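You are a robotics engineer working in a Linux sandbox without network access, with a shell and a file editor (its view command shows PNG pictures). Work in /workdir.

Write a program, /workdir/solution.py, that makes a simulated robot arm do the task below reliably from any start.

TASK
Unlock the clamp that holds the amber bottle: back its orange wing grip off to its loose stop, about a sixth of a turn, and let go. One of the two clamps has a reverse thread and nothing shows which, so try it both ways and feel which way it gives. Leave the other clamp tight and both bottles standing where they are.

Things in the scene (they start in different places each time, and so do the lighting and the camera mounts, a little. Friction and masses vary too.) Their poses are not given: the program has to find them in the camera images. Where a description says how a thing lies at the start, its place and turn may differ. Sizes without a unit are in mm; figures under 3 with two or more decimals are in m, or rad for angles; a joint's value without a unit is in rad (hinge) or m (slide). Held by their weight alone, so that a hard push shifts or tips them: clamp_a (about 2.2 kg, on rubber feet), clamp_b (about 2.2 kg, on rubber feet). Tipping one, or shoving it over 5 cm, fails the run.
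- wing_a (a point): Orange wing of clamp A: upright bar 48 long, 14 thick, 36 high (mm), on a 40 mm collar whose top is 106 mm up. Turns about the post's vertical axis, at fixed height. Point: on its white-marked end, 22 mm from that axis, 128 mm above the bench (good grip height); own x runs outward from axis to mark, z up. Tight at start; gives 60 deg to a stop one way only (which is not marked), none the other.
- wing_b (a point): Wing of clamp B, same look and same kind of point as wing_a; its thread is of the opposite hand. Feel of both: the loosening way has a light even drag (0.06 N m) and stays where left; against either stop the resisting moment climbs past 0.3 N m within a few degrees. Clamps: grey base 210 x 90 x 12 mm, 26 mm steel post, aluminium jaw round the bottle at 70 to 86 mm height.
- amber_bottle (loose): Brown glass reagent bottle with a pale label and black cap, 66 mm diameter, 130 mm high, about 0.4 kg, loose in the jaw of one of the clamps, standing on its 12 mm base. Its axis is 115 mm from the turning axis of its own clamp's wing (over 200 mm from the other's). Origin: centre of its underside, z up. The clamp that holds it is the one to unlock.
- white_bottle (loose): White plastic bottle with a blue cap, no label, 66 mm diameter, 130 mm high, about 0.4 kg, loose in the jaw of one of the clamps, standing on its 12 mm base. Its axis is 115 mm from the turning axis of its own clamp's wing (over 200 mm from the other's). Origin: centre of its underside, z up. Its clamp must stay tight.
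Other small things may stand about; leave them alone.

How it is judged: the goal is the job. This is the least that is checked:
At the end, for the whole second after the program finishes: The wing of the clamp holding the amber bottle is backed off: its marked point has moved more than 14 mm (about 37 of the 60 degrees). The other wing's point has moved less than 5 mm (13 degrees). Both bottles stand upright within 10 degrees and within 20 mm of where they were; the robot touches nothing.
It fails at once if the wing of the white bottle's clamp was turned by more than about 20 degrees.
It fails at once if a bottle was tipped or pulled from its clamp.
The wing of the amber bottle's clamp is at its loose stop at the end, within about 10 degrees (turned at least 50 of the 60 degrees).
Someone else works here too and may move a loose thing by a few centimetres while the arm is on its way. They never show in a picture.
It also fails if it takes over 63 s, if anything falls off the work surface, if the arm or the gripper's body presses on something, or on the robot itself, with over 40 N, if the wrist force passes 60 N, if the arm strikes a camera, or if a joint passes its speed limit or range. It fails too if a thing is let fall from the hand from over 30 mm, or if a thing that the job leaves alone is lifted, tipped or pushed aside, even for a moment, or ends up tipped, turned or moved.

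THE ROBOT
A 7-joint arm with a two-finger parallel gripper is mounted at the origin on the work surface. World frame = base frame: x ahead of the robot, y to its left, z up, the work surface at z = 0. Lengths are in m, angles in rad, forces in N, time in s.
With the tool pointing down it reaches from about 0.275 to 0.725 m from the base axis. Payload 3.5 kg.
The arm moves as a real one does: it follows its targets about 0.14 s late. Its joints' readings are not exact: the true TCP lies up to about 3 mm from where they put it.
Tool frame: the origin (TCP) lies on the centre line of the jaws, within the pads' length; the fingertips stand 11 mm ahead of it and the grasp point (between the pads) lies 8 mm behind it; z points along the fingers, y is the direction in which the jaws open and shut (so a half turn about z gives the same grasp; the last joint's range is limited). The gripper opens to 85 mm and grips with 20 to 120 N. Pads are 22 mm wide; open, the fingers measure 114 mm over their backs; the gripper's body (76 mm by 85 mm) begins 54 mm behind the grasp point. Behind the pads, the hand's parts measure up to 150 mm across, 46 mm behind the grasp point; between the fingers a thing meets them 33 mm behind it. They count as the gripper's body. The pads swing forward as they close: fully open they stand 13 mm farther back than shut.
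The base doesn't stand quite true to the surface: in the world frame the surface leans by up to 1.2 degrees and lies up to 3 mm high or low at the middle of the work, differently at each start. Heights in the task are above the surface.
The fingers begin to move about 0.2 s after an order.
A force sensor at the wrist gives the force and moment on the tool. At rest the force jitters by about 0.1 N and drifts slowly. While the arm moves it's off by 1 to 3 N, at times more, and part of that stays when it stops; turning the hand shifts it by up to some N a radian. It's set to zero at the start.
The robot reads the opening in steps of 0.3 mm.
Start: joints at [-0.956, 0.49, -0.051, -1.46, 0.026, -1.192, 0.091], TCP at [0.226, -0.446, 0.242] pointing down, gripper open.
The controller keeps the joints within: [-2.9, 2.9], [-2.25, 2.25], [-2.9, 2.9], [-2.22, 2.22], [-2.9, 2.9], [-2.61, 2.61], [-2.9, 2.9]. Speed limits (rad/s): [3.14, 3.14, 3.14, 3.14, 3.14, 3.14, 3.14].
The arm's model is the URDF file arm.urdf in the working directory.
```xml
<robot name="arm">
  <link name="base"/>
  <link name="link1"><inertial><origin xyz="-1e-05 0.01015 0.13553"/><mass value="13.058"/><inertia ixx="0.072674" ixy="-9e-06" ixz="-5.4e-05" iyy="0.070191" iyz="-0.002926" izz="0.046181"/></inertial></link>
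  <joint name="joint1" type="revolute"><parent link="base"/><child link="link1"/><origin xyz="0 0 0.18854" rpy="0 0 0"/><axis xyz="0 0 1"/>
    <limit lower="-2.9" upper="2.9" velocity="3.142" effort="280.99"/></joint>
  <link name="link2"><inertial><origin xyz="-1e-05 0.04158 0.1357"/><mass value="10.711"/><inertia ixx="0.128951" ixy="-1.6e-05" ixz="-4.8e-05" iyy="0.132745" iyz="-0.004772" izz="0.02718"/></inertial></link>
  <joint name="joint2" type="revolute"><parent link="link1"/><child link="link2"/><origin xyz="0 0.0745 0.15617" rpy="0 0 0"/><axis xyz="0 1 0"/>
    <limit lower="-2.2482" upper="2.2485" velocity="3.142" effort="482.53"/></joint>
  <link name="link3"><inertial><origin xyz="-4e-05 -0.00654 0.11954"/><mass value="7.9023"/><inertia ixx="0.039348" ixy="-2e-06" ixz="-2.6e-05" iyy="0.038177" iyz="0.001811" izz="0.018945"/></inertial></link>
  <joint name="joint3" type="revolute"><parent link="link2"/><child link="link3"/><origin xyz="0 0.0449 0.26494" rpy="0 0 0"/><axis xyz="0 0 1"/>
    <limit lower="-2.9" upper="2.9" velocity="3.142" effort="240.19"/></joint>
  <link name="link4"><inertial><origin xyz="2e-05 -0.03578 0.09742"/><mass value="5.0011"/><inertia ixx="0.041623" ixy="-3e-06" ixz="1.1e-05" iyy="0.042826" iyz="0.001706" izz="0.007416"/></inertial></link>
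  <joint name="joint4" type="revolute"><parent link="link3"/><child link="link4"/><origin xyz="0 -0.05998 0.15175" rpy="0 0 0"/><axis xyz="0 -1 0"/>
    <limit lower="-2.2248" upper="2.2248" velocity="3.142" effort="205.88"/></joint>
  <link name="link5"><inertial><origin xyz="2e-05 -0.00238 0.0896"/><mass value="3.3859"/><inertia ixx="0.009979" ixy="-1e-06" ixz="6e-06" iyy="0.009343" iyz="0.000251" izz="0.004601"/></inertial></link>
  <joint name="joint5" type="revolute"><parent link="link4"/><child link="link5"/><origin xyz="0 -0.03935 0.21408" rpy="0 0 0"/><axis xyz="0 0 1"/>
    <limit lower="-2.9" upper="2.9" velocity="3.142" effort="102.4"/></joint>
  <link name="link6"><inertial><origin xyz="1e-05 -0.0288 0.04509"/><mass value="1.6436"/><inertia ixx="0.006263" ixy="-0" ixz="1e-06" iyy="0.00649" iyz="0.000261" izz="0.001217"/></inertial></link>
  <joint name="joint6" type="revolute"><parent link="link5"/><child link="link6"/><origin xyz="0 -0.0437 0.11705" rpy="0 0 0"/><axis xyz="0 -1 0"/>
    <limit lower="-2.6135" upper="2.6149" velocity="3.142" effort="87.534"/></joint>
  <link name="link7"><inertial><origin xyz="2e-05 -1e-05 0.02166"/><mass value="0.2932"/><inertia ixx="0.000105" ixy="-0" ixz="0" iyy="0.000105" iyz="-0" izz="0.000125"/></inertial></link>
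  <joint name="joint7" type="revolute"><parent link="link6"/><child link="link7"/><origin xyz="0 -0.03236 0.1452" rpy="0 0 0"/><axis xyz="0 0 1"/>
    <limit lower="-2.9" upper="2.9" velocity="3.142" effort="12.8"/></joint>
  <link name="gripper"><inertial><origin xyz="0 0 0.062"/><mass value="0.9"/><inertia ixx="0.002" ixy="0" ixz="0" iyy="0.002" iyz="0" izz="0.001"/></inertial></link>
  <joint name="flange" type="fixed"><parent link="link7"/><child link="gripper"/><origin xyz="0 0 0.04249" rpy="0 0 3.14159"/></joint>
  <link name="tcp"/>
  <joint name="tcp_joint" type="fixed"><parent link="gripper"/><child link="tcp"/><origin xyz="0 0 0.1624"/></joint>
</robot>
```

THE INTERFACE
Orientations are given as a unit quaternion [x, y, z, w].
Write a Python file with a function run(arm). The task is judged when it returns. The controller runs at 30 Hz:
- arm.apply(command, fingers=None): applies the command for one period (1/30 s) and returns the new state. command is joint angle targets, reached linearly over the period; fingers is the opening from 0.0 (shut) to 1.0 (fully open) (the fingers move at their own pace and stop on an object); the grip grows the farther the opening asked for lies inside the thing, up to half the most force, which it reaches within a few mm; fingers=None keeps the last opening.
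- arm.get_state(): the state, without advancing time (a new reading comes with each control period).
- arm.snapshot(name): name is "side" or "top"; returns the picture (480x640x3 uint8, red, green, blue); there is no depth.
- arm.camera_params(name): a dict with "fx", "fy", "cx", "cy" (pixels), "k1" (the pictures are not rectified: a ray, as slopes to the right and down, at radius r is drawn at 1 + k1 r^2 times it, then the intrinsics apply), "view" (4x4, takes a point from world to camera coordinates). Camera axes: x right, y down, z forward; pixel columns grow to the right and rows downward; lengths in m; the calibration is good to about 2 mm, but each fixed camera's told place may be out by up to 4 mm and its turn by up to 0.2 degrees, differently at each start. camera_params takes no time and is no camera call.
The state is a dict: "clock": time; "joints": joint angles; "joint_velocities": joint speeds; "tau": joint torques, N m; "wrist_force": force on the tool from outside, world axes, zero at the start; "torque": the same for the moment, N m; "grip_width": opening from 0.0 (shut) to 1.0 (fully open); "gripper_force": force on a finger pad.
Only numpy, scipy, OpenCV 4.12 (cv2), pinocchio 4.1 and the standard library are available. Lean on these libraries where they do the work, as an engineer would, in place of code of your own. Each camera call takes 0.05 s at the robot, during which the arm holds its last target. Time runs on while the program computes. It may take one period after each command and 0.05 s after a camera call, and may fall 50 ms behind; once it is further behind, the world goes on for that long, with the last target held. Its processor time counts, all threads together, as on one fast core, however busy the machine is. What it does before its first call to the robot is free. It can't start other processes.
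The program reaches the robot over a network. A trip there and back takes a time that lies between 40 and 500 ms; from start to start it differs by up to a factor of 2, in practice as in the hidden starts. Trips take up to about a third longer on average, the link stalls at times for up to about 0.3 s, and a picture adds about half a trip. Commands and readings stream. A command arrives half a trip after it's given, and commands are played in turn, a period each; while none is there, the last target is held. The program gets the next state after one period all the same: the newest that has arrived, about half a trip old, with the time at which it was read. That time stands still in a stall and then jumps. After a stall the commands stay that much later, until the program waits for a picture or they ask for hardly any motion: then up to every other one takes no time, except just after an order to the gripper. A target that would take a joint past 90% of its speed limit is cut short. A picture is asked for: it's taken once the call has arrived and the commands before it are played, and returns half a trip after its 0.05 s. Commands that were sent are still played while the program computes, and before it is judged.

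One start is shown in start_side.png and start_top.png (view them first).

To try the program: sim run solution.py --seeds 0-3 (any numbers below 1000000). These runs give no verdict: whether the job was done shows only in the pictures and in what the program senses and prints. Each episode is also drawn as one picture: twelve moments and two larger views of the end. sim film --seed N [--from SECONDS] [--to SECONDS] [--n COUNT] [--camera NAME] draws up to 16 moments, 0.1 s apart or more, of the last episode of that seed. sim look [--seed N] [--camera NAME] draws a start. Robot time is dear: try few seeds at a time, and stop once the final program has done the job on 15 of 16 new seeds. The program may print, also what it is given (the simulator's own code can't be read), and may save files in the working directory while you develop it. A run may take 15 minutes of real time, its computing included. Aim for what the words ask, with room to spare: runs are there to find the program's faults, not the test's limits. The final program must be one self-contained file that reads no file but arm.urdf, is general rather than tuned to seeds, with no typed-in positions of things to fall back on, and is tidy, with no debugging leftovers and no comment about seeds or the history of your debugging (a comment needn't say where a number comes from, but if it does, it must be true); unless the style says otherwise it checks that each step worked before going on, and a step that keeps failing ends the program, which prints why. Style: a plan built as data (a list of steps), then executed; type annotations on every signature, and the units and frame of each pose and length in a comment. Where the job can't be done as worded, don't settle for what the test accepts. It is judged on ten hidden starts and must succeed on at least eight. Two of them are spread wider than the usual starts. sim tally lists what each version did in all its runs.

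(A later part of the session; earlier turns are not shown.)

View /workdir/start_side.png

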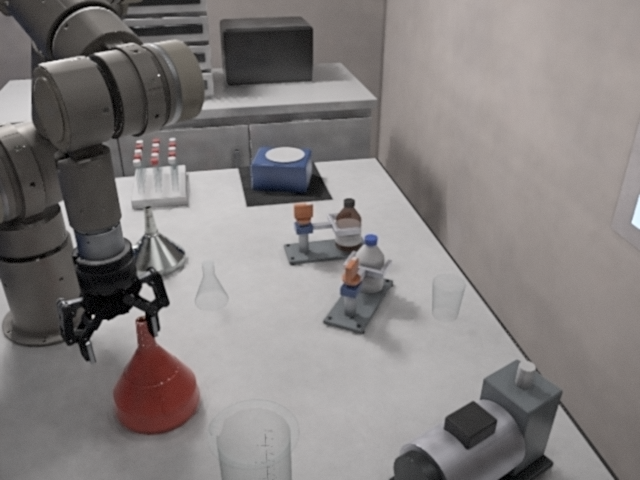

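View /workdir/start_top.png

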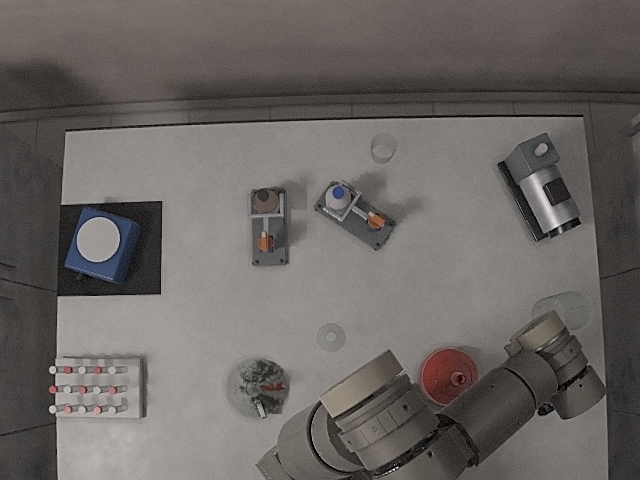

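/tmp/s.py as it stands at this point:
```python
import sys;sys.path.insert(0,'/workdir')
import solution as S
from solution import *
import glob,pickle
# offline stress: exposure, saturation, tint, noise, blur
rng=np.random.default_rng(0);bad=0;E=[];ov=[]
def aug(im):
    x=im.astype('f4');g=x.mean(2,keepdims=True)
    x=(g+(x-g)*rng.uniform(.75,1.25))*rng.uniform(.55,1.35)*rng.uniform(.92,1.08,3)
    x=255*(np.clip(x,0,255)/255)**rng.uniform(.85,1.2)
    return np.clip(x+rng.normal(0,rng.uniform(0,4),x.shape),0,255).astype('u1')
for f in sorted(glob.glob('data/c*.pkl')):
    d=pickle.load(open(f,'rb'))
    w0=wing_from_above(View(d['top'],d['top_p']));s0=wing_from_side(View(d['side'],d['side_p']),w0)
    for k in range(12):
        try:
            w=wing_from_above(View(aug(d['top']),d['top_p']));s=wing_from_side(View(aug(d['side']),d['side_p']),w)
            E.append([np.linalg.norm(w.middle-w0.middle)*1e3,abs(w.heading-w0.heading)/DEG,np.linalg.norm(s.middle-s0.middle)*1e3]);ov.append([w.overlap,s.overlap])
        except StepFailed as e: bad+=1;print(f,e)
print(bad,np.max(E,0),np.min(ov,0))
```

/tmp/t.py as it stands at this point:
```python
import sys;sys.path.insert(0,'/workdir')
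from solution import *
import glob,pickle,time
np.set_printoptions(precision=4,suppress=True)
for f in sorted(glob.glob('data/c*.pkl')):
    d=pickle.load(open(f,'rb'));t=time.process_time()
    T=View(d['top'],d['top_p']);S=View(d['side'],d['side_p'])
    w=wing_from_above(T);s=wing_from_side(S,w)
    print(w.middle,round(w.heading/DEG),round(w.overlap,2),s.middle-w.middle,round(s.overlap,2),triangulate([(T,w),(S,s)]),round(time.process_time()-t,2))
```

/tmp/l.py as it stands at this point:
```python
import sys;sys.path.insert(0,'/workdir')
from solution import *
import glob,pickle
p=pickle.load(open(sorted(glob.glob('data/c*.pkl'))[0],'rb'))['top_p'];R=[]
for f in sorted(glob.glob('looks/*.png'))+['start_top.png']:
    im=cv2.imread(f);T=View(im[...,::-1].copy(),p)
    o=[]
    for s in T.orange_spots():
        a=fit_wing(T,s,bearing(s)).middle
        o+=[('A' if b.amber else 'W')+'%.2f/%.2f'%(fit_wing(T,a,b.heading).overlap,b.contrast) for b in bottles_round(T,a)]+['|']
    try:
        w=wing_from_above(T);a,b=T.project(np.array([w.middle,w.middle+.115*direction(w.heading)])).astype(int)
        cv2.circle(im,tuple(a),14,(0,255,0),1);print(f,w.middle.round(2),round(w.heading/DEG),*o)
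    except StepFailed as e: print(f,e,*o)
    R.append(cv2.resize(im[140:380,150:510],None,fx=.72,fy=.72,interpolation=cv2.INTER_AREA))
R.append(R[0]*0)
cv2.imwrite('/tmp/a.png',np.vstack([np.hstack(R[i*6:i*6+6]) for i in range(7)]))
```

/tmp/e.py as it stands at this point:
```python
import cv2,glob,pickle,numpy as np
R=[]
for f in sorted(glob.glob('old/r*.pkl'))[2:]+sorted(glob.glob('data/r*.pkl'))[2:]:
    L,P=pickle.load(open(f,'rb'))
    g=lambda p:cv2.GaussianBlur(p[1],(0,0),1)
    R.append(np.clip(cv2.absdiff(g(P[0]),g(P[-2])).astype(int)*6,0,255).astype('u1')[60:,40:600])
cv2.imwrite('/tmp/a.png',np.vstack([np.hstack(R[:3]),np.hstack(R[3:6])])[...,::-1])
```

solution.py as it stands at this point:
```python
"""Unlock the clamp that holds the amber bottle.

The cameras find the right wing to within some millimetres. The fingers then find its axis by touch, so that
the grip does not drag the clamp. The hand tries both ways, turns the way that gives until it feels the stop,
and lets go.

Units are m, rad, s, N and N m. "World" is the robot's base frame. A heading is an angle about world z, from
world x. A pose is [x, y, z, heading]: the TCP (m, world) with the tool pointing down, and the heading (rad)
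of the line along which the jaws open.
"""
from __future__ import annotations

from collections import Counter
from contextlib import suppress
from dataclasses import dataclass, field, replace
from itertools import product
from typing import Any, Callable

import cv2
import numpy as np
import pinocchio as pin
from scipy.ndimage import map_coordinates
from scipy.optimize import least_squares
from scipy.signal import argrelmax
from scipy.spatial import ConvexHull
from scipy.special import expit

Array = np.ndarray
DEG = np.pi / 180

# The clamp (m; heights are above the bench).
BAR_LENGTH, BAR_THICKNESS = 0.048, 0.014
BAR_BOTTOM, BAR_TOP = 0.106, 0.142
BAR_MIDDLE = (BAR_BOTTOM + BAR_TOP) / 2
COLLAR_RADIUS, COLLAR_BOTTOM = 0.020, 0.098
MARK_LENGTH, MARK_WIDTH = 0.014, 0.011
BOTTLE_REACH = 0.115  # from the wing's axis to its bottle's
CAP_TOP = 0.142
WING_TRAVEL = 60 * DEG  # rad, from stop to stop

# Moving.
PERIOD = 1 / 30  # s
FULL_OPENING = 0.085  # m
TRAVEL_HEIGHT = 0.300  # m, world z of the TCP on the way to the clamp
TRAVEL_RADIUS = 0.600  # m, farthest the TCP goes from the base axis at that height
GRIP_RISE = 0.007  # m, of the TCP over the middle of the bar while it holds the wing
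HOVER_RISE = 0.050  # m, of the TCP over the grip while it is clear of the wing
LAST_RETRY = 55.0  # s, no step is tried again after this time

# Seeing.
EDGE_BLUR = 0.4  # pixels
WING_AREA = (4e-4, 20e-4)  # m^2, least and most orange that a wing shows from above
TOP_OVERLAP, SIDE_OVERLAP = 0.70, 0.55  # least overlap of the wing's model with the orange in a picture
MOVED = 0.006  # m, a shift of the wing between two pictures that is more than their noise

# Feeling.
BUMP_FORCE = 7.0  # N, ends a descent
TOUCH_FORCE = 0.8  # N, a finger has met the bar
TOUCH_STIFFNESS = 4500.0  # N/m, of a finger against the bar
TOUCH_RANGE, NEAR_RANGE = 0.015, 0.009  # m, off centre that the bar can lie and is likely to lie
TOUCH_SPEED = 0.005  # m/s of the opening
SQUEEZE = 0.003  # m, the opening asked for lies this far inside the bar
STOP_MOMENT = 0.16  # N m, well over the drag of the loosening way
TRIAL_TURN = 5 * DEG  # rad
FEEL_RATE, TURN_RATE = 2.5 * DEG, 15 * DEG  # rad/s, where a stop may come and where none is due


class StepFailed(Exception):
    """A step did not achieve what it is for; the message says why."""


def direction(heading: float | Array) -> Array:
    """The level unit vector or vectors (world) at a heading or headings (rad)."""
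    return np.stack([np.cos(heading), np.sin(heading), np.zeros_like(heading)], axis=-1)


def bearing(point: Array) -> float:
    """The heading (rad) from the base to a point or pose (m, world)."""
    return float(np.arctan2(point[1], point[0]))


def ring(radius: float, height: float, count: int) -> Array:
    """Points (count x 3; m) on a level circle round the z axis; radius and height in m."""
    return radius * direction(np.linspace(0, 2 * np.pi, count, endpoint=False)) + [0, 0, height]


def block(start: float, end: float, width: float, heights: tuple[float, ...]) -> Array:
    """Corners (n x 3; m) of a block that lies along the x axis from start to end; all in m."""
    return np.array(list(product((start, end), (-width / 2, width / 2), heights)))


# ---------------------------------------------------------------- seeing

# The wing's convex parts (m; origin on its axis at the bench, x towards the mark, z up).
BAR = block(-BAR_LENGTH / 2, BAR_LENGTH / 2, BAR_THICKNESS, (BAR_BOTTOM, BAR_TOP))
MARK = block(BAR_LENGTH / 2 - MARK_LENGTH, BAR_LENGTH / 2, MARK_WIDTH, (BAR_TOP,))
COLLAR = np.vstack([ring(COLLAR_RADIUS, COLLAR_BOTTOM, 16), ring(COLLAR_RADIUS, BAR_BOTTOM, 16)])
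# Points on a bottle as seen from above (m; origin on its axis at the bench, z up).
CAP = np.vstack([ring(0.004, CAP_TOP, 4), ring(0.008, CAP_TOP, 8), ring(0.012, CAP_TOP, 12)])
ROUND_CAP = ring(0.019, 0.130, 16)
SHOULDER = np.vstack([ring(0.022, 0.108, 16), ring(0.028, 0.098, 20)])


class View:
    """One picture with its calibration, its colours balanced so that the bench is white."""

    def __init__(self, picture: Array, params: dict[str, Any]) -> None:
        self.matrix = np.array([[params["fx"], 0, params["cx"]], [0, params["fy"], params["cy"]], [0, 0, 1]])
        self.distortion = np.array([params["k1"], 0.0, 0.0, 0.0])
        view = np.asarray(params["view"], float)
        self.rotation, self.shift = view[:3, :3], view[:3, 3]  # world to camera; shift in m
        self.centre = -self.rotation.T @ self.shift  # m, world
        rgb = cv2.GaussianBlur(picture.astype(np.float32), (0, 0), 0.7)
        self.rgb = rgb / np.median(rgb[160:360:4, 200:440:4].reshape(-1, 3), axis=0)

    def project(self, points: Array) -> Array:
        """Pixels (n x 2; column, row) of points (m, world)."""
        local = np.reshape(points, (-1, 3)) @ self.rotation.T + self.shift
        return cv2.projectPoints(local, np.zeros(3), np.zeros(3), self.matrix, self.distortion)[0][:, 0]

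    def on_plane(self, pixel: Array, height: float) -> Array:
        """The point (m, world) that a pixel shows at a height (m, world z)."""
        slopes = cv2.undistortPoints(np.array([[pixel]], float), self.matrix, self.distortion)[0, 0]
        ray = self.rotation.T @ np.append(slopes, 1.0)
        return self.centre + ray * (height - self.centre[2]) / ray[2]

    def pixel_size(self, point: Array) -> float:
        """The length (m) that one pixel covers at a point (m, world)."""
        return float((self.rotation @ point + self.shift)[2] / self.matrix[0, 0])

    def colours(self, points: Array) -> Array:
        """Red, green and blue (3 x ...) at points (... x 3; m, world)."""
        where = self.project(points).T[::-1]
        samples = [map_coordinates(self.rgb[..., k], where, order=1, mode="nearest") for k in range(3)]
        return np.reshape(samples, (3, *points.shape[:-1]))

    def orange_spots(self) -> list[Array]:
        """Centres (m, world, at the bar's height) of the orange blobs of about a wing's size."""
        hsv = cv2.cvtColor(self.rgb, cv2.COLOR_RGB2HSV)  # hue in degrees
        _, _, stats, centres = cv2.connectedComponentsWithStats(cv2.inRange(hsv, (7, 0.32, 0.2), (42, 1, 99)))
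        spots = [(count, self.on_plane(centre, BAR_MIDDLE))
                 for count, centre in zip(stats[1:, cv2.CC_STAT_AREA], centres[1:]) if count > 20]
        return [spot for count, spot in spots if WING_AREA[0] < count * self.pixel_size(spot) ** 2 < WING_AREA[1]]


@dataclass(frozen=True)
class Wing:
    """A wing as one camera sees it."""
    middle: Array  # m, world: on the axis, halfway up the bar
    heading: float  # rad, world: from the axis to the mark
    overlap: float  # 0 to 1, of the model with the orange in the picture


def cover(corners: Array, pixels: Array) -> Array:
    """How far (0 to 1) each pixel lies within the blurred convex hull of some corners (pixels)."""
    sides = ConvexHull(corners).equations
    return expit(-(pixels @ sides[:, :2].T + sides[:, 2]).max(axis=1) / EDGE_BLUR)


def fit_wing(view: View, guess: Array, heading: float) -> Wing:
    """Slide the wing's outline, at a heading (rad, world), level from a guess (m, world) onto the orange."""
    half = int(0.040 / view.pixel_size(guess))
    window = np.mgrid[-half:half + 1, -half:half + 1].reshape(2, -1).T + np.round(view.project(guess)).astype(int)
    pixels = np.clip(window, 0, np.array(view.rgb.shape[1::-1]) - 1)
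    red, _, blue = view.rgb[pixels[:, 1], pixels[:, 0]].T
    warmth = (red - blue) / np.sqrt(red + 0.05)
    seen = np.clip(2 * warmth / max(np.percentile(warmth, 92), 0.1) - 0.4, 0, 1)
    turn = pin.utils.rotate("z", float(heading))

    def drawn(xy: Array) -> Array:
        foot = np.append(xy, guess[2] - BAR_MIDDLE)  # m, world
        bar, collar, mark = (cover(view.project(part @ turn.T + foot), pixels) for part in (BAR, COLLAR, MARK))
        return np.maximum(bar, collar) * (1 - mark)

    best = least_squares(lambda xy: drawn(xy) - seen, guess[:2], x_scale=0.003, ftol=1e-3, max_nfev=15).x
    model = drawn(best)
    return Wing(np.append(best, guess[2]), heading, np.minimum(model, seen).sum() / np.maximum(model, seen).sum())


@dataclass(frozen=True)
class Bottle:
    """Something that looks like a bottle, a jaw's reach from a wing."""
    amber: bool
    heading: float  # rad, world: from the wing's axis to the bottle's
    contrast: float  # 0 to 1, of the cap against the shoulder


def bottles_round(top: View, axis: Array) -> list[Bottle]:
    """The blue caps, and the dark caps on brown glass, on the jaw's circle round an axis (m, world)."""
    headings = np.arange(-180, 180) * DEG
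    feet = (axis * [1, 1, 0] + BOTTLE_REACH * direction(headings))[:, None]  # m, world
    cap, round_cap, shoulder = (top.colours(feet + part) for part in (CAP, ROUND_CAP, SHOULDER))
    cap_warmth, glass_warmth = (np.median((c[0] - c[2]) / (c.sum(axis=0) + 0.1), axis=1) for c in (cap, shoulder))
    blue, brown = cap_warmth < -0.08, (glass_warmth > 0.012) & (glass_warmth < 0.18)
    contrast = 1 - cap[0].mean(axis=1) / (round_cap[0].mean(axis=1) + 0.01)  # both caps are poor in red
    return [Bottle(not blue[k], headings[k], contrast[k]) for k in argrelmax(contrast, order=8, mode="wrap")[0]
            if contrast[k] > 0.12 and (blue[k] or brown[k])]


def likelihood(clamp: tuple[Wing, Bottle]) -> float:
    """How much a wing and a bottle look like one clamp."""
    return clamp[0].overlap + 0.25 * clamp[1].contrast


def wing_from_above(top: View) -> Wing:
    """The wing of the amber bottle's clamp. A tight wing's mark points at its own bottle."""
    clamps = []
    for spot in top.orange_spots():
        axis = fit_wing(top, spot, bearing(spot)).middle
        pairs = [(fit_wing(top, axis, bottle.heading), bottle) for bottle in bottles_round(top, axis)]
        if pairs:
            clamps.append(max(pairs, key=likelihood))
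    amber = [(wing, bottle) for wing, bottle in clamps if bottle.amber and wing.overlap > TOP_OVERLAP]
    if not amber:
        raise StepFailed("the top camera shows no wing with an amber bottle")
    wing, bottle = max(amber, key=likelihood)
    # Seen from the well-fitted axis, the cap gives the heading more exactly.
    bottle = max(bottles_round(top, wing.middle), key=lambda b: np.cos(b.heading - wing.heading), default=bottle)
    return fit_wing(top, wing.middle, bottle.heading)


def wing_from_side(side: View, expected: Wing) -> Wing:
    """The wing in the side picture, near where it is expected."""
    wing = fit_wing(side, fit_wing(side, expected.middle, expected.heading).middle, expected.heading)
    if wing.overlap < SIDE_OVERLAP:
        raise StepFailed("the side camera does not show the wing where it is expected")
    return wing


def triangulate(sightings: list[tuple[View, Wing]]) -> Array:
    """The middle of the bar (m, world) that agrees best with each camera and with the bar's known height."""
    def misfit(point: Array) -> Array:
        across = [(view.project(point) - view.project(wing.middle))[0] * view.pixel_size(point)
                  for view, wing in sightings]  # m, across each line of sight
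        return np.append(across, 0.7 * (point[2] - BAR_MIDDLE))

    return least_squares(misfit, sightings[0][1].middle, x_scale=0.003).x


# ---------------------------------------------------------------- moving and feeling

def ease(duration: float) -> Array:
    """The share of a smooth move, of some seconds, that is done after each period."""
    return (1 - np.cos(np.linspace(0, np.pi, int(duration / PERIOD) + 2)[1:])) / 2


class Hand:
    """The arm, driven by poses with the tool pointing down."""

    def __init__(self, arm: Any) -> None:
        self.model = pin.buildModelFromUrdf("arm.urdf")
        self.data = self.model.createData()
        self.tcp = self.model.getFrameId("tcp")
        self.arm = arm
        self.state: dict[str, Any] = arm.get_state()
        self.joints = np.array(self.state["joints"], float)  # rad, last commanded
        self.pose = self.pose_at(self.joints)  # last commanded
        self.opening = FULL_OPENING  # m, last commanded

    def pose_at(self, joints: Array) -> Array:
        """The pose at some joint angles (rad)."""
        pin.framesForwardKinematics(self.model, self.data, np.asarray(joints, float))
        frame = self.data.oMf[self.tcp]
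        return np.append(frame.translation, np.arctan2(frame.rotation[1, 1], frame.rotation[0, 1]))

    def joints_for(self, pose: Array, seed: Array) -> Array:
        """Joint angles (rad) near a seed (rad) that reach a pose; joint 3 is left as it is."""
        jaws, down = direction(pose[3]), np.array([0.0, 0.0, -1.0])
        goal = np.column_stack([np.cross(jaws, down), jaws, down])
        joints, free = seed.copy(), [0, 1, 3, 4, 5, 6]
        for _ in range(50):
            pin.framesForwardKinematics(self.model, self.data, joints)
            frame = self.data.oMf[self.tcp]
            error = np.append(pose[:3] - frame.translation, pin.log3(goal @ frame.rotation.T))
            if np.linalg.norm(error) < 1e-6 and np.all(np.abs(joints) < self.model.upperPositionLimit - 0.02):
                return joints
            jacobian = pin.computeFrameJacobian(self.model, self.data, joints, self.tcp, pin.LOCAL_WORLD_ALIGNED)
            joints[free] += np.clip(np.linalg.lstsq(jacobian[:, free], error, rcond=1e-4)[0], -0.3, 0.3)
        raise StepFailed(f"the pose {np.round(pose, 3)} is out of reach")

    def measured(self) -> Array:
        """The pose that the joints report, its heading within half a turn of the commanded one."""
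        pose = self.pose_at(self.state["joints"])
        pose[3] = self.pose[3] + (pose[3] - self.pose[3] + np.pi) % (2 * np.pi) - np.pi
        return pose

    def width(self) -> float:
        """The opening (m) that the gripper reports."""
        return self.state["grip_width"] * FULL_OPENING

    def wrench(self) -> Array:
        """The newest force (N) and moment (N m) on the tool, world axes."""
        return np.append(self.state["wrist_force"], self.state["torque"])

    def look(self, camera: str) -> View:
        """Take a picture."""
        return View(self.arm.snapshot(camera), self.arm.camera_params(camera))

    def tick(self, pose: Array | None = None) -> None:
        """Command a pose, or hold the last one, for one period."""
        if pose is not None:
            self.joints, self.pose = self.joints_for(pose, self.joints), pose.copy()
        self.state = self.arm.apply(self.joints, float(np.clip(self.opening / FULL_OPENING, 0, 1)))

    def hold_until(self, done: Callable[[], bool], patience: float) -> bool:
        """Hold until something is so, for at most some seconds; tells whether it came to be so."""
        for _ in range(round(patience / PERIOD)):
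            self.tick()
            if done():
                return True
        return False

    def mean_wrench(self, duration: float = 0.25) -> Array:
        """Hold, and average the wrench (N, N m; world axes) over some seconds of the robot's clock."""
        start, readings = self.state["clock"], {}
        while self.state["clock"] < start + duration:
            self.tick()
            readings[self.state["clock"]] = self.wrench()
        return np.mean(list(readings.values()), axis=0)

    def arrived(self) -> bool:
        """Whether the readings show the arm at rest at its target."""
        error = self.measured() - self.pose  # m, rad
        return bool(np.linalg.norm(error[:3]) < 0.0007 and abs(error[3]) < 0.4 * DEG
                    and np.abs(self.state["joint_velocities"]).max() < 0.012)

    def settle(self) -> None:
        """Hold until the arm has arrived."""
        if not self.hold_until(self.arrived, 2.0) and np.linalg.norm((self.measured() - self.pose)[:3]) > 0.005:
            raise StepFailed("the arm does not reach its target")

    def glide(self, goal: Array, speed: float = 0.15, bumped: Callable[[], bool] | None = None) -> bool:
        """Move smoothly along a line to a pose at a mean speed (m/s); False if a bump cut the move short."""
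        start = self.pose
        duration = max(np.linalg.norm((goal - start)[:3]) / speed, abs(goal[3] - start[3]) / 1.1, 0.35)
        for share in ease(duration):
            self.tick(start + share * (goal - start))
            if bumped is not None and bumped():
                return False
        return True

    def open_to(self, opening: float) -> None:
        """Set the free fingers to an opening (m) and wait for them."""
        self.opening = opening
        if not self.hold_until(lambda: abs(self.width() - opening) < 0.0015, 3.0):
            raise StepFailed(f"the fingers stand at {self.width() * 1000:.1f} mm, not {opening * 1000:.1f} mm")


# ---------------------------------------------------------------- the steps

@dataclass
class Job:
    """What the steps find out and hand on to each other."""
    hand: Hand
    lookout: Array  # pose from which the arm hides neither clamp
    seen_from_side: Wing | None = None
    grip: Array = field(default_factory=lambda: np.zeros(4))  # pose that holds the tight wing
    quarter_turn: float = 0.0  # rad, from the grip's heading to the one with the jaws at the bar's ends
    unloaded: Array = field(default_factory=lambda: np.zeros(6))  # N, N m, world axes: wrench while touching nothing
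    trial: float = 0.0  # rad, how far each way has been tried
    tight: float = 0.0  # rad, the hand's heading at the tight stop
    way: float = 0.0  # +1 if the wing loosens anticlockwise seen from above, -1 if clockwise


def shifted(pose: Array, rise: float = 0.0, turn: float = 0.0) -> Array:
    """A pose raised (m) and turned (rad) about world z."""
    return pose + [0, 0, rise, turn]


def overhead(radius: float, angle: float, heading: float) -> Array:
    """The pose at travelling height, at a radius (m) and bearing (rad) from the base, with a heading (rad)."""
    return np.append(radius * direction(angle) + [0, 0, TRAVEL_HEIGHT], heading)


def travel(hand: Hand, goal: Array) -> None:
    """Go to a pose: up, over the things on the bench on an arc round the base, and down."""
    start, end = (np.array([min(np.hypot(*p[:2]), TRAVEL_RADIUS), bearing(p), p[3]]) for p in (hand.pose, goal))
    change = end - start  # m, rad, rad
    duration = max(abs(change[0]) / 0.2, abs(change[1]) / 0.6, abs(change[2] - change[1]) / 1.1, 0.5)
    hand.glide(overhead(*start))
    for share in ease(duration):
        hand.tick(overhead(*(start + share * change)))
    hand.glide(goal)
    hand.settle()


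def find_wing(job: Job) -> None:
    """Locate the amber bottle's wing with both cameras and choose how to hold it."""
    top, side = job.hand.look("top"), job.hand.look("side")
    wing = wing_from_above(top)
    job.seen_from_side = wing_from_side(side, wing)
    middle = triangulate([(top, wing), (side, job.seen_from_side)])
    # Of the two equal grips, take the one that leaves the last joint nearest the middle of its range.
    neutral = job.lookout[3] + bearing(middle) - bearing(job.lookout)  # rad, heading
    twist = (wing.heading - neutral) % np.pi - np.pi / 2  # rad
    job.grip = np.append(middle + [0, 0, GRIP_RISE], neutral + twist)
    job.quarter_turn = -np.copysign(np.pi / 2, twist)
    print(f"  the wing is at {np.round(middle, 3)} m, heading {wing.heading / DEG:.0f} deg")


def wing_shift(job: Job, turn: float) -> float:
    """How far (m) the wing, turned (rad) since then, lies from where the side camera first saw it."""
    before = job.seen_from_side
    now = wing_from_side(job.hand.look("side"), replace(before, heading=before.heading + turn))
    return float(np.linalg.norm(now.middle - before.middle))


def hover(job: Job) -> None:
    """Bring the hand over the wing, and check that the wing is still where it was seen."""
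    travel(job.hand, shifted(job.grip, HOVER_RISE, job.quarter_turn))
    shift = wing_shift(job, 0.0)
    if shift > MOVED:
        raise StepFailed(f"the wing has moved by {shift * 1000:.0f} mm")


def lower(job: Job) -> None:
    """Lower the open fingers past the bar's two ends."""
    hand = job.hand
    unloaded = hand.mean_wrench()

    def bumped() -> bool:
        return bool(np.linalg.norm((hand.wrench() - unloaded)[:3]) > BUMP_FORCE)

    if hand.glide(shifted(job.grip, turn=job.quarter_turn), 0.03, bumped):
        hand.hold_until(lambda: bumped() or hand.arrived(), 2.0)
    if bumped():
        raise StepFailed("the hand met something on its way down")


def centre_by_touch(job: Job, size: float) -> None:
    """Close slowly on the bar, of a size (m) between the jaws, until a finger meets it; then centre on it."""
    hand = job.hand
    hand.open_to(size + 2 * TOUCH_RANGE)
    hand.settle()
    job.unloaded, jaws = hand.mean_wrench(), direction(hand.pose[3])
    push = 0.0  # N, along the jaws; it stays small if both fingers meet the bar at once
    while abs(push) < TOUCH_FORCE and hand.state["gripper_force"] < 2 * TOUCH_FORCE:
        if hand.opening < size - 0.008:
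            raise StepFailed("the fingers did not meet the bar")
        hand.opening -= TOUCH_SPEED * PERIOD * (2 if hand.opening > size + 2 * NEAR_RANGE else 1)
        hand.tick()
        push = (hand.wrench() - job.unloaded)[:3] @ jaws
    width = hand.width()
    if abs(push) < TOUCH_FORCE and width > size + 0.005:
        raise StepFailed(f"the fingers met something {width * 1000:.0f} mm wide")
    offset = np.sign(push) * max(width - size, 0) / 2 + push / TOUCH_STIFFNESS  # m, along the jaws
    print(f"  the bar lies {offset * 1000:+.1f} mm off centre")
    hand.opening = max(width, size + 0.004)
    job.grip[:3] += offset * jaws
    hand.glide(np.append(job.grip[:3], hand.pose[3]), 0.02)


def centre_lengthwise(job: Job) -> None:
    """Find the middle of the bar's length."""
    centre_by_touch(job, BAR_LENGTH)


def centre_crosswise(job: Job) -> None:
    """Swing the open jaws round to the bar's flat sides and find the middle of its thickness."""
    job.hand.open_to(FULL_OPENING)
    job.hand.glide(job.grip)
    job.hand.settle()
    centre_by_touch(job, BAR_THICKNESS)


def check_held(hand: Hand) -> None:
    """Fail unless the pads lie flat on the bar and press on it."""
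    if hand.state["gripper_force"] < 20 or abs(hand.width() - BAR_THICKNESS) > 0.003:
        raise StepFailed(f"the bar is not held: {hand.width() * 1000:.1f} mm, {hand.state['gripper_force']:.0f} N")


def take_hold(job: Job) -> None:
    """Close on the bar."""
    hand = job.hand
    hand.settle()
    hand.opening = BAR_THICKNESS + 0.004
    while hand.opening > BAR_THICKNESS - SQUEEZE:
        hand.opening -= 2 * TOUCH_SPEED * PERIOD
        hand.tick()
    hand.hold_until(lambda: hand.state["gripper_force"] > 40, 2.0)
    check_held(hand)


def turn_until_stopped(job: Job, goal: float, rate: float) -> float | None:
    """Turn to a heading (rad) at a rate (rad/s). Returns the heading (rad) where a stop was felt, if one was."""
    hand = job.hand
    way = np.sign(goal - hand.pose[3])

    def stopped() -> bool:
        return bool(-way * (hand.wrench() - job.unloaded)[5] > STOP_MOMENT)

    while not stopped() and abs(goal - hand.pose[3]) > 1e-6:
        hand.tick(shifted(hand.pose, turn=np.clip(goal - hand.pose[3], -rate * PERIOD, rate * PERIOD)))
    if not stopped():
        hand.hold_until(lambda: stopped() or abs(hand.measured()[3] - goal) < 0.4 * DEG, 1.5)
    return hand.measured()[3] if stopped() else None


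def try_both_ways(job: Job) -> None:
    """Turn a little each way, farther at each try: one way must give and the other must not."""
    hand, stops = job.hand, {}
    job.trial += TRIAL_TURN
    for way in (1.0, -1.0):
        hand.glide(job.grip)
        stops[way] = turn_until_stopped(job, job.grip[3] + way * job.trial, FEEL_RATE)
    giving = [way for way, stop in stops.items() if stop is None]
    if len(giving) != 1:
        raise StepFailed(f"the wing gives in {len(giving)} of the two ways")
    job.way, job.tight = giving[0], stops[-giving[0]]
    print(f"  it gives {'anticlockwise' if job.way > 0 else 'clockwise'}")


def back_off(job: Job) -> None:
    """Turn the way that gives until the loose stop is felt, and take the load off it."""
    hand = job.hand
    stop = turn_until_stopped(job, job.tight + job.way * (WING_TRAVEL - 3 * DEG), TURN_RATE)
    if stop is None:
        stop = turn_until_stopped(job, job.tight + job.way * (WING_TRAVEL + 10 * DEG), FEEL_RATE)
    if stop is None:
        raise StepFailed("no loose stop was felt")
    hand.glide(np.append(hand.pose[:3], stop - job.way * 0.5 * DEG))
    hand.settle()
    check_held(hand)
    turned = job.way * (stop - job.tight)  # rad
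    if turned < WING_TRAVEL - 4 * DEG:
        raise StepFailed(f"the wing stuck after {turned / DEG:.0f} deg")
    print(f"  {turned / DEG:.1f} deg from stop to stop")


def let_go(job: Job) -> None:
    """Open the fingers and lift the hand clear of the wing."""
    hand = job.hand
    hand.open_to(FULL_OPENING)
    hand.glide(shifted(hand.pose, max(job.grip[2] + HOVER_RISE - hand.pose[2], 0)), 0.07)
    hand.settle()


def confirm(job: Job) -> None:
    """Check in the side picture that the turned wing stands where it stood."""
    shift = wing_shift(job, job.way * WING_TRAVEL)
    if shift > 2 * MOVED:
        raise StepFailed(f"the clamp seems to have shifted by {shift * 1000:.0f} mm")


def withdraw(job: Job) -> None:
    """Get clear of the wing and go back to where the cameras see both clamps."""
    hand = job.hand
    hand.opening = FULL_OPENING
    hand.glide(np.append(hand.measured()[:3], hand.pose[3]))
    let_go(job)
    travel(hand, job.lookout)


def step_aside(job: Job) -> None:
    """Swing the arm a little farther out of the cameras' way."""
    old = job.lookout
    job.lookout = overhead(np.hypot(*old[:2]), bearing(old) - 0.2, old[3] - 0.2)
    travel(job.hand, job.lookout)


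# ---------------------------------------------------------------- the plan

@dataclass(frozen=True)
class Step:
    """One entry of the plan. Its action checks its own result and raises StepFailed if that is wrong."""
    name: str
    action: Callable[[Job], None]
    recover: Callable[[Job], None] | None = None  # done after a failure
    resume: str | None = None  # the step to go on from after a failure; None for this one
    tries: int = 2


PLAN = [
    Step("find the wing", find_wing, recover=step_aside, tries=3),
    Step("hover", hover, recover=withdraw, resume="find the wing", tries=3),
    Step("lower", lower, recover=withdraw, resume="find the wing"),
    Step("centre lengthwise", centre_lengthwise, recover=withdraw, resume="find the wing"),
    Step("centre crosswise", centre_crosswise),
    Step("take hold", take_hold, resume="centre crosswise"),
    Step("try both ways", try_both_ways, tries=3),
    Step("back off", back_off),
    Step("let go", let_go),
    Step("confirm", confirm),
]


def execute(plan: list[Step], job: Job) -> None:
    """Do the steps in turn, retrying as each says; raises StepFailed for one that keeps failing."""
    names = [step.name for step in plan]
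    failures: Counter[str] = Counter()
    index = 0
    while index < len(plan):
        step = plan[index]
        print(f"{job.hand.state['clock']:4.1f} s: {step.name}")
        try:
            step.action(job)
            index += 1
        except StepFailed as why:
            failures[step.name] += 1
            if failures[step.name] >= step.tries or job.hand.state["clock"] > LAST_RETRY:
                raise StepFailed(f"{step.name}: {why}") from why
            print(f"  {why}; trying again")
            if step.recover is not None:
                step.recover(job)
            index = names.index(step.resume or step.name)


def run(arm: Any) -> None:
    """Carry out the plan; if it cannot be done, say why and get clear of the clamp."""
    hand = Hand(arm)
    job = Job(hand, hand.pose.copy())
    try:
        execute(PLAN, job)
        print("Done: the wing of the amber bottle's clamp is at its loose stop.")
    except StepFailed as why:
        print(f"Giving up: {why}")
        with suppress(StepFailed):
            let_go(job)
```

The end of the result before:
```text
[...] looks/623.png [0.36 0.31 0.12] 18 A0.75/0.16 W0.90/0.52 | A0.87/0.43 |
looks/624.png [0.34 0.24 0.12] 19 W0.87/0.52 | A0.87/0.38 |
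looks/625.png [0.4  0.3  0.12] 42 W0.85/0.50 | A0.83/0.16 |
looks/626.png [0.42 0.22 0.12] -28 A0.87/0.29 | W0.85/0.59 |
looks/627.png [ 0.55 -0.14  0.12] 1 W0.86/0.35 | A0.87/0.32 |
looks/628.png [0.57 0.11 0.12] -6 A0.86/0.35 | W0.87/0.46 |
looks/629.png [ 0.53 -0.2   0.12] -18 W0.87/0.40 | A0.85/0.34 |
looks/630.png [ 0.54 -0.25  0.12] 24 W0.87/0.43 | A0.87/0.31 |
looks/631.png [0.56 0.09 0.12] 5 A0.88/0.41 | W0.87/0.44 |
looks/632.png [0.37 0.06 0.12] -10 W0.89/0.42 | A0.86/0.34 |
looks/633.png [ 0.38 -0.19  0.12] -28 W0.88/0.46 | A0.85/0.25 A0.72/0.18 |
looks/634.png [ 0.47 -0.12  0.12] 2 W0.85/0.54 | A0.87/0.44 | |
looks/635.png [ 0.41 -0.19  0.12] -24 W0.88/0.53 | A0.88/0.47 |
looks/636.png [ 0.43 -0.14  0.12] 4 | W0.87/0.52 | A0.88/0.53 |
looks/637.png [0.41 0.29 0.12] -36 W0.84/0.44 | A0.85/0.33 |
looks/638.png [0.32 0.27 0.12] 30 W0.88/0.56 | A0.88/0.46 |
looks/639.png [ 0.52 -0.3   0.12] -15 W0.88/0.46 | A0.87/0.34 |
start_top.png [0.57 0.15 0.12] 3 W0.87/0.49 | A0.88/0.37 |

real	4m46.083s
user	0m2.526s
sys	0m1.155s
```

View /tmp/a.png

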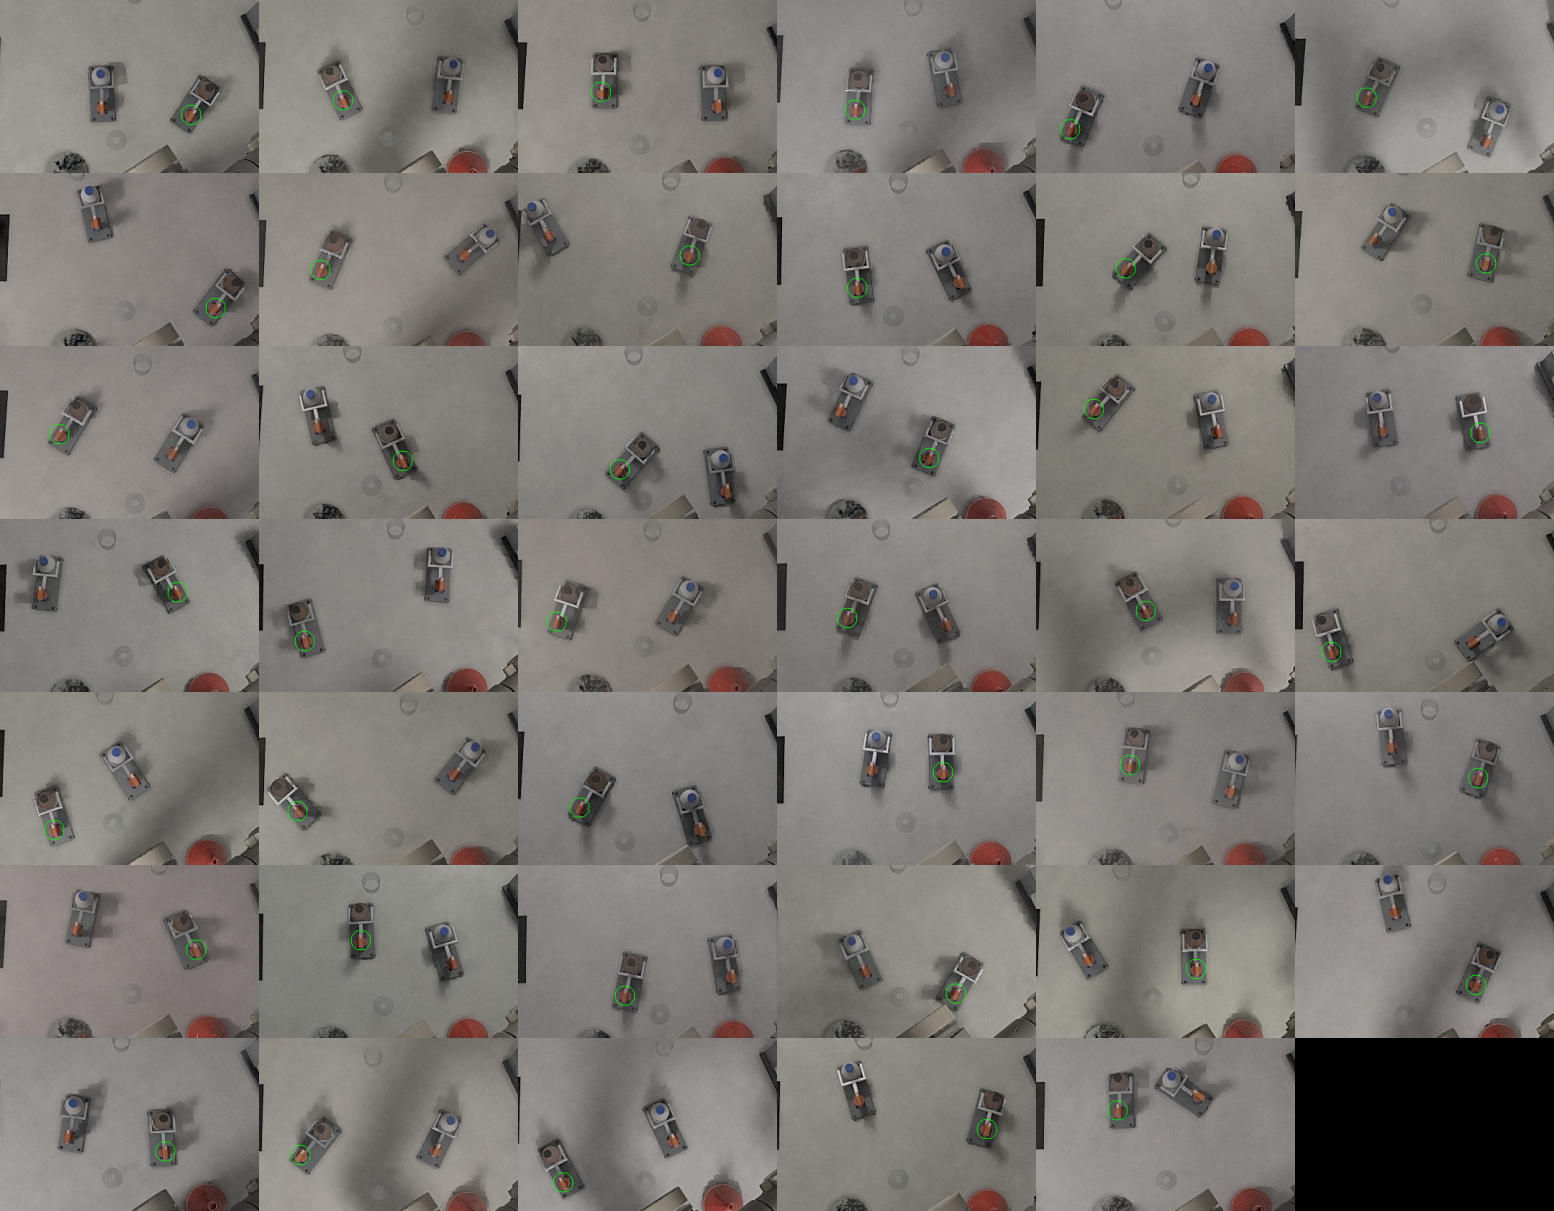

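```bash
cd /workdir; cat > /tmp/l2.py <<'E'
import sys;sys.path.insert(0,'/workdir')
from solution import *
import glob,pickle
from scipy.signal import find_peaks
Ds=[pickle.load(open(f,'rb')) for f in sorted(glob.glob('data/c*.pkl'))]
p=Ds[0]['top_p'];R=[]
I=[(d['top'],d['top_p']) for d in Ds]+[(cv2.imread(f)[...,::-1].copy(),p) for f in sorted(glob.glob('looks/*.png'))]
out=[]
for n,(im,p) in enumerate(I):
    T=View(im,p);w=wing_from_above(T)
    H=w.heading+np.arange(-50,51)*DEG
    feet=(w.middle*[1,1,0]+.115*direction(H))[:,None]
    r=[]
    for pts in (SHOULDER,np.vstack([ring(.022,.108,16),ring(.027,.098,20),ring(.031,.092,24)])):
        c=T.colours(feet+pts);g=np.clip((c[0]-c[2])/(c.sum(0)+.1),-.02,.12).mean(1)
        k=np.clip(g-.5*g.max()-.5*g.min(),0,None);r+=[(k*H).sum()/k.sum()]
    con=max(b.contrast for b in bottles_round(T,w.middle))
    print(n,'%.2f'%con,np.round((np.array(r)-w.heading)/DEG,1),'%.3f %.3f'%(g.max(),g.min()));out.append((np.array(r)-w.heading)/DEG)
    if con<.3:
        u,v=np.meshgrid(np.linspace(-.065,.065,130),np.linspace(.175,-.065,240))
        P=w.middle*[1,1,0]+v[...,None]*direction(w.heading)-u[...,None]*direction(w.heading+np.pi/2)+[0,0,.086]
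        px=T.project(P).reshape(240,130,2).astype('f4')
        x=cv2.resize(cv2.remap(im,px[...,0],px[...,1],cv2.INTER_CUBIC),None,fx=1.4,fy=1.4);x[::4,91]=(0,255,0);cv2.putText(x,str(n),(3,15),0,.5,(255,255,0));R.append(x)
print(np.std(out,0));cv2.imwrite('/tmp/a.png',np.hstack(R)[...,::-1])
E
python /tmp/l2.py
```

View /tmp/a.png

```text
0 0.49 [ 0.2 -0.1] 0.031 -0.004
1 0.47 [-0.4 -0.3] 0.029 -0.004
2 0.37 [-2.3 -2. ] 0.061 -0.003
3 0.42 [0.2 0. ] 0.074 -0.002
4 0.43 [0.6 0.6] 0.041 -0.003
5 0.30 [0.4 0.2] 0.060 -0.002
6 0.46 [0.5 0.3] 0.033 -0.004
7 0.46 [0.5 0.4] 0.041 -0.003
8 0.44 [0.5 0.3] 0.038 -0.004
9 0.36 [1.1 0.8] 0.044 -0.005
10 0.51 [-1.  -0.6] 0.060 -0.005
11 0.47 [-0.2 -0.1] 0.074 -0.001
12 0.35 [0.9 0.8] 0.046 -0.005
13 0.36 [ 0. -0.] 0.039 -0.004
14 0.45 [0.2 0.1] 0.026 -0.004
15 0.31 [-0.5 -0.5] 0.031 -0.003
16 0.34 [-0.5 -0.1] 0.061 -0.004
17 0.34 [-0.4  0.1] 0.033 -0.002
18 0.34 [ 0.2 -0.1] 0.049 -0.005
19 0.27 [0.3 0.8] 0.040 -0.004
20 0.22 [1.4 1.3] 0.032 -0.006
21 0.36 [-0.2 -0.1] 0.035 -0.002
22 0.49 [-0.2 -0.1] 0.043 -0.003
23 0.35 [ 0.3 -0.1] 0.039 -0.006
24 0.30 [-0.7 -0.2] 0.044 -0.006
25 0.53 [-0.  -0.3] 0.033 -0.002
26 0.49 [-0.7 -0.8] 0.033 -0.003
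27 0.47 [-0.4 -0.2] 0.036 -0.002
28 0.37 [0.1 0.8] 0.050 -0.007
29 0.26 [8.5 8.2] 0.045 -0.001
30 0.43 [0.7 0.3] 0.083 -0.003
31 0.39 [-1.  -0.7] 0.057 -0.003
32 0.26 [0.2 0.5] 0.027 -0.007
33 0.27 [-0.5 -0.1] 0.043 -0.001
34 0.37 [-0.2 -0.3] 0.055 -0.003
35 0.43 [-0.2  0.1] 0.026 -0.007
36 0.37 [0.3 0.5] 0.049 -0.002
37 0.16 [0.2 0.1] 0.031 -0.005
38 0.32 [-0.5 -0.2] 0.076 -0.003
39 0.32 [0.7 0.6] 0.050 -0.004
40 0.34 [-0.6 -0.7] 0.032 -0.004
41 0.34 [ 0.3 -0. ] 0.030 -0.001
42 0.31 [1.4 0.7] 0.054 -0.008
43 0.41 [-0.8 -0.6] 0.040 -0.003
44 0.34 [-0.6 -0.6] 0.043 -0.003
45 0.25 [0.1 0.3] 0.038 -0.006
46 0.44 [0.6 0.5] 0.061 -0.006
47 0.47 [1.2 1. ] 0.078 -0.003
48 0.53 [0.7 0.4] 0.053 -0.003
49 0.37 [-0.5  0.2] 0.026 -0.009
50 0.46 [-0.5 -0.2] 0.049 -0.004
51 0.34 [0.8 0.4] 0.059 -0.004
[1.34149019 1.24416033]
```

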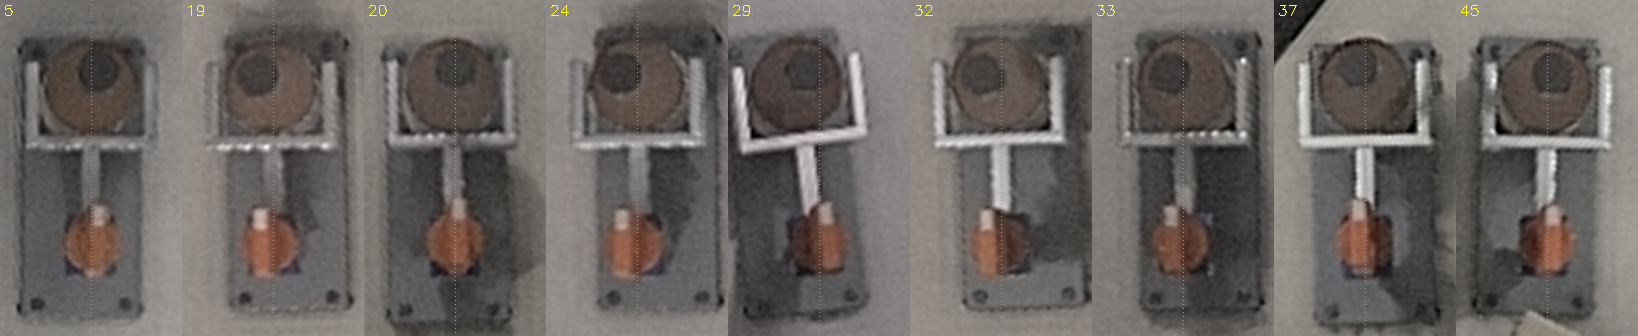

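```bash
cd /workdir; python - <<'E'
s=open('solution.py').read()
i=s.index('@dataclass(frozen=True)\nclass Bottle');j=s.index("def wing_from_side")
s=s[:i]+'''def bottles_round(top: View, axis: Array) -> list[tuple[str, float]]:
    """Kind ("amber" or "white") and heading (rad, world) of each bottle a jaw's reach from an axis (m, world)."""
    headings = bearing(axis) + np.arange(-180, 180) * DEG
    feet = (axis * [1, 1, 0] + BOTTLE_REACH * direction(headings))[:, None]  # m, world
    cap, shoulder = ((c[0] - c[2]) / (c.sum(axis=0) + 0.1)  # warmth: red against blue
                     for c in (top.colours(feet + CAP), top.colours(feet + SHOULDER)))
    glass = np.where(np.abs(shoulder) < 0.18, shoulder, 0)  # brown glass is only faintly warm
    found = []
    for kind, profile, least in (("white", -cap.mean(axis=1), 0.08), ("amber", glass.mean(axis=1), 0.012)):
        _, peaks = find_peaks(profile, height=least, prominence=least, width=8, distance=30)
        middles = (peaks["left_ips"] + peaks["right_ips"]) / 2
        found += [(kind, float(headings[0] + middle * DEG)) for middle in middles]
    return found


def clamp_at(top: View, guess: Array) -> tuple[str, Wing]:
    """The kind of bottle held, or "none", and the wing near a guess (m, world).

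    A tight wing's mark points at its own bottle, so the bottle gives the wing's heading.
    """
    fits = [(kind, fit_wing(top, guess, heading)) for kind, heading in bottles_round(top, guess)]
    return max(fits, key=lambda fit: fit[1].overlap, default=("none", Wing(guess, 0.0, 0.0)))


def wing_from_above(top: View) -> Wing:
    """The wing of the amber bottle's clamp."""
    rough = [clamp_at(top, spot)[1] for spot in top.orange_spots()]
    clamps = [clamp_at(top, wing.middle) for wing in rough if wing.overlap > 0]
    amber = [wing for kind, wing in clamps if kind == "amber" and wing.overlap > TOP_OVERLAP]
    if not amber:
        raise StepFailed("the top camera shows no wing with an amber bottle")
    return max(amber, key=lambda wing: wing.overlap)


'''+s[j:]
def rep(a,b):
    global s
    assert s.count(a)==1,a
    s=s.replace(a,b)
rep("import argrelmax","import find_peaks")
rep("ROUND_CAP = ring(0.019, 0.130, 16)\n","")
rep("ring(0.028, 0.098, 20)]","ring(0.027, 0.098, 20), ring(0.031, 0.092, 24)]")
open('solution.py','w').write(s)
s=open('/tmp/l.py').read()
s=s.replace("[('A' if b.amber else 'W')+'%.2f/%.2f'%(fit_wing(T,a,b.heading).overlap,b.contrast) for b in bottles_round(T,a)]","[k[0]+'%.2f'%fit_wing(T,a,h).overlap for k,h in bottles_round(T,a)]")
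open('/tmp/l.py','w').write(s)
E
python /tmp/l.py; python /tmp/s.py; python /tmp/t.py
```

```text
looks/600.png [ 0.43 -0.23  0.12] -32 w0.89 | a0.86 |
looks/601.png [0.47 0.14 0.12] 26 w0.87 | a0.84 |
looks/602.png [0.5  0.15 0.12] 0 a0.86 | w0.87 |
looks/603.png [0.44 0.16 0.12] -3 w0.87 | a0.88 |
looks/604.png [0.37 0.31 0.12] -21 w0.88 | a0.88 |
looks/605.png [0.48 0.19 0.12] -23 a0.89 | w0.86 |
looks/606.png [ 0.36 -0.32  0.12] -37 w0.85 | a0.85 |
looks/607.png [0.48 0.22 0.12] -21 w0.89 | a0.88 |
looks/608.png [ 0.54 -0.16  0.12] -19 w0.86 | a0.89 |
looks/609.png [0.42 0.15 0.12] 8 w0.88 | a0.88 |
looks/610.png [0.49 0.12 0.12] -41 w0.86 | a0.87 |
looks/611.png [ 0.52 -0.23  0.12] -13 w0.82 | a0.84 |
looks/612.png [0.52 0.23 0.12] -30 a0.88 | w0.88 |
looks/613.png [ 0.43 -0.06  0.12] 25 w0.87 | a0.88 | |
looks/614.png [0.39 0.08 0.12] -41 a0.87 | w0.87 |
looks/615.png [ 0.44 -0.09  0.12] -21 w0.87 | a0.88 |
looks/616.png [0.6  0.24 0.12] -37 a0.88 | w0.85 |
looks/617.png [ 0.53 -0.21  0.12] 13 w0.88 | a0.87 |
looks/618.png [ 0.58 -0.18  0.12] 31 w0.87 | a0.87 |
looks/619.png [0.4  0.27 0.12] 18 w0.86 | a0.86 |
looks/620.png [0.46 0.3  0.12] -19 w0.87 | a0.84 |
looks/621.png [0.48 0.19 0.12] -19 a0.87 | w0.88 |
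looks/622.png [0.51 0.06 0.12] 31 a0.87 | w0.87 |
looks/623.png [0.36 0.31 0.12] 18 w0.90 | a0.87 |
looks/624.png [0.34 0.24 0.12] 19 w0.87 | a0.87 |
looks/625.png [0.4  0.3  0.12] 42 w0.85 | a0.83 |
looks/626.png [0.42 0.22 0.12] -28 a0.87 | w0.85 |
looks/627.png [ 0.55 -0.14  0.12] 2 w0.86 | a0.87 |
looks/628.png [0.57 0.11 0.12] -7 a0.86 | w0.87 |
looks/629.png [ 0.53 -0.2   0.12] -18 w0.87 | a0.85 |
looks/630.png [ 0.54 -0.25  0.12] 25 w0.87 | a0.87 |
looks/631.png [0.56 0.09 0.12] 5 a0.88 | w0.87 |
looks/632.png [0.37 0.06 0.12] -11 w0.88 | a0.86 |
looks/633.png [ 0.38 -0.19  0.12] -28 w0.88 | a0.85 |
looks/634.png [ 0.47 -0.12  0.12] 2 w0.85 | a0.87 | |
looks/635.png [ 0.41 -0.19  0.12] -23 w0.88 | a0.88 |
looks/636.png [ 0.43 -0.14  0.12] 4 a0.49 a0.48 a0.55 | w0.87 | a0.88 |
looks/637.png [0.41 0.29 0.12] -36 w0.84 | a0.85 |
looks/638.png [0.32 0.27 0.12] 30 w0.88 | a0.88 |
looks/639.png [ 0.52 -0.3   0.12] -14 w0.88 | a0.87 |
start_top.png [0.57 0.15 0.12] 2 w0.87 | a0.88 |
0 [0.79113978 1.1627665  2.42660246] [0.82948935 0.79675368]
[ 0.5109 -0.0984  0.124 ] 2 0.84 [-0.0017 -0.0078  0.    ] 0.88 [ 0.5107 -0.0993  0.1215] 0.42
[0.593 0.224 0.124] -31 0.87 [-0.005   0.0077  0.    ] 0.88 [0.5898 0.2244 0.1262] 0.43
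[0.3981 0.3434 0.124 ] 7 0.88 [ 0.0037 -0.0113  0.    ] 0.86 [0.4001 0.3433 0.1209] 0.34
[ 0.3966 -0.2433  0.124 ] -51 0.89 [-0.0046 -0.0034  0.    ] 0.82 [ 0.3943 -0.2438  0.1228] 0.46
[ 0.4907 -0.2665  0.124 ] -24 0.84 [0.0007 0.0104 0.    ] 0.87 [ 0.4904 -0.2647  0.1278] 0.39
[ 0.521  -0.2027  0.124 ] -7 0.87 [0.0012 0.0101 0.    ] 0.93 [ 0.5209 -0.2012  0.1275] 0.35
[ 0.5101 -0.154   0.124 ] -28 0.87 [-0.0043  0.0024  0.    ] 0.86 [ 0.5077 -0.1535  0.1249] 0.36
[ 0.4734 -0.2067  0.124 ] -28 0.87 [-0.0005 -0.0032  0.    ] 0.83 [ 0.4734 -0.2072  0.1229] 0.36
[0.5851 0.1602 0.124 ] 36 0.87 [-0.0109  0.0009  0.    ] 0.84 [0.5795 0.1606 0.1245] 0.33
[ 0.4551 -0.1636  0.124 ] 8 0.86 [-0.0004  0.0134  0.    ] 0.9 [ 0.4545 -0.1617  0.1287] 0.35
[0.4186 0.2168 0.124 ] -3 0.87 [-0.0025 -0.0049  0.    ] 0.89 [0.4174 0.2166 0.1226] 0.36
[ 0.539 -0.236  0.124] -30 0.85 [0.0043 0.0066 0.    ] 0.86 [ 0.5405 -0.2351  0.1264] 0.38
```

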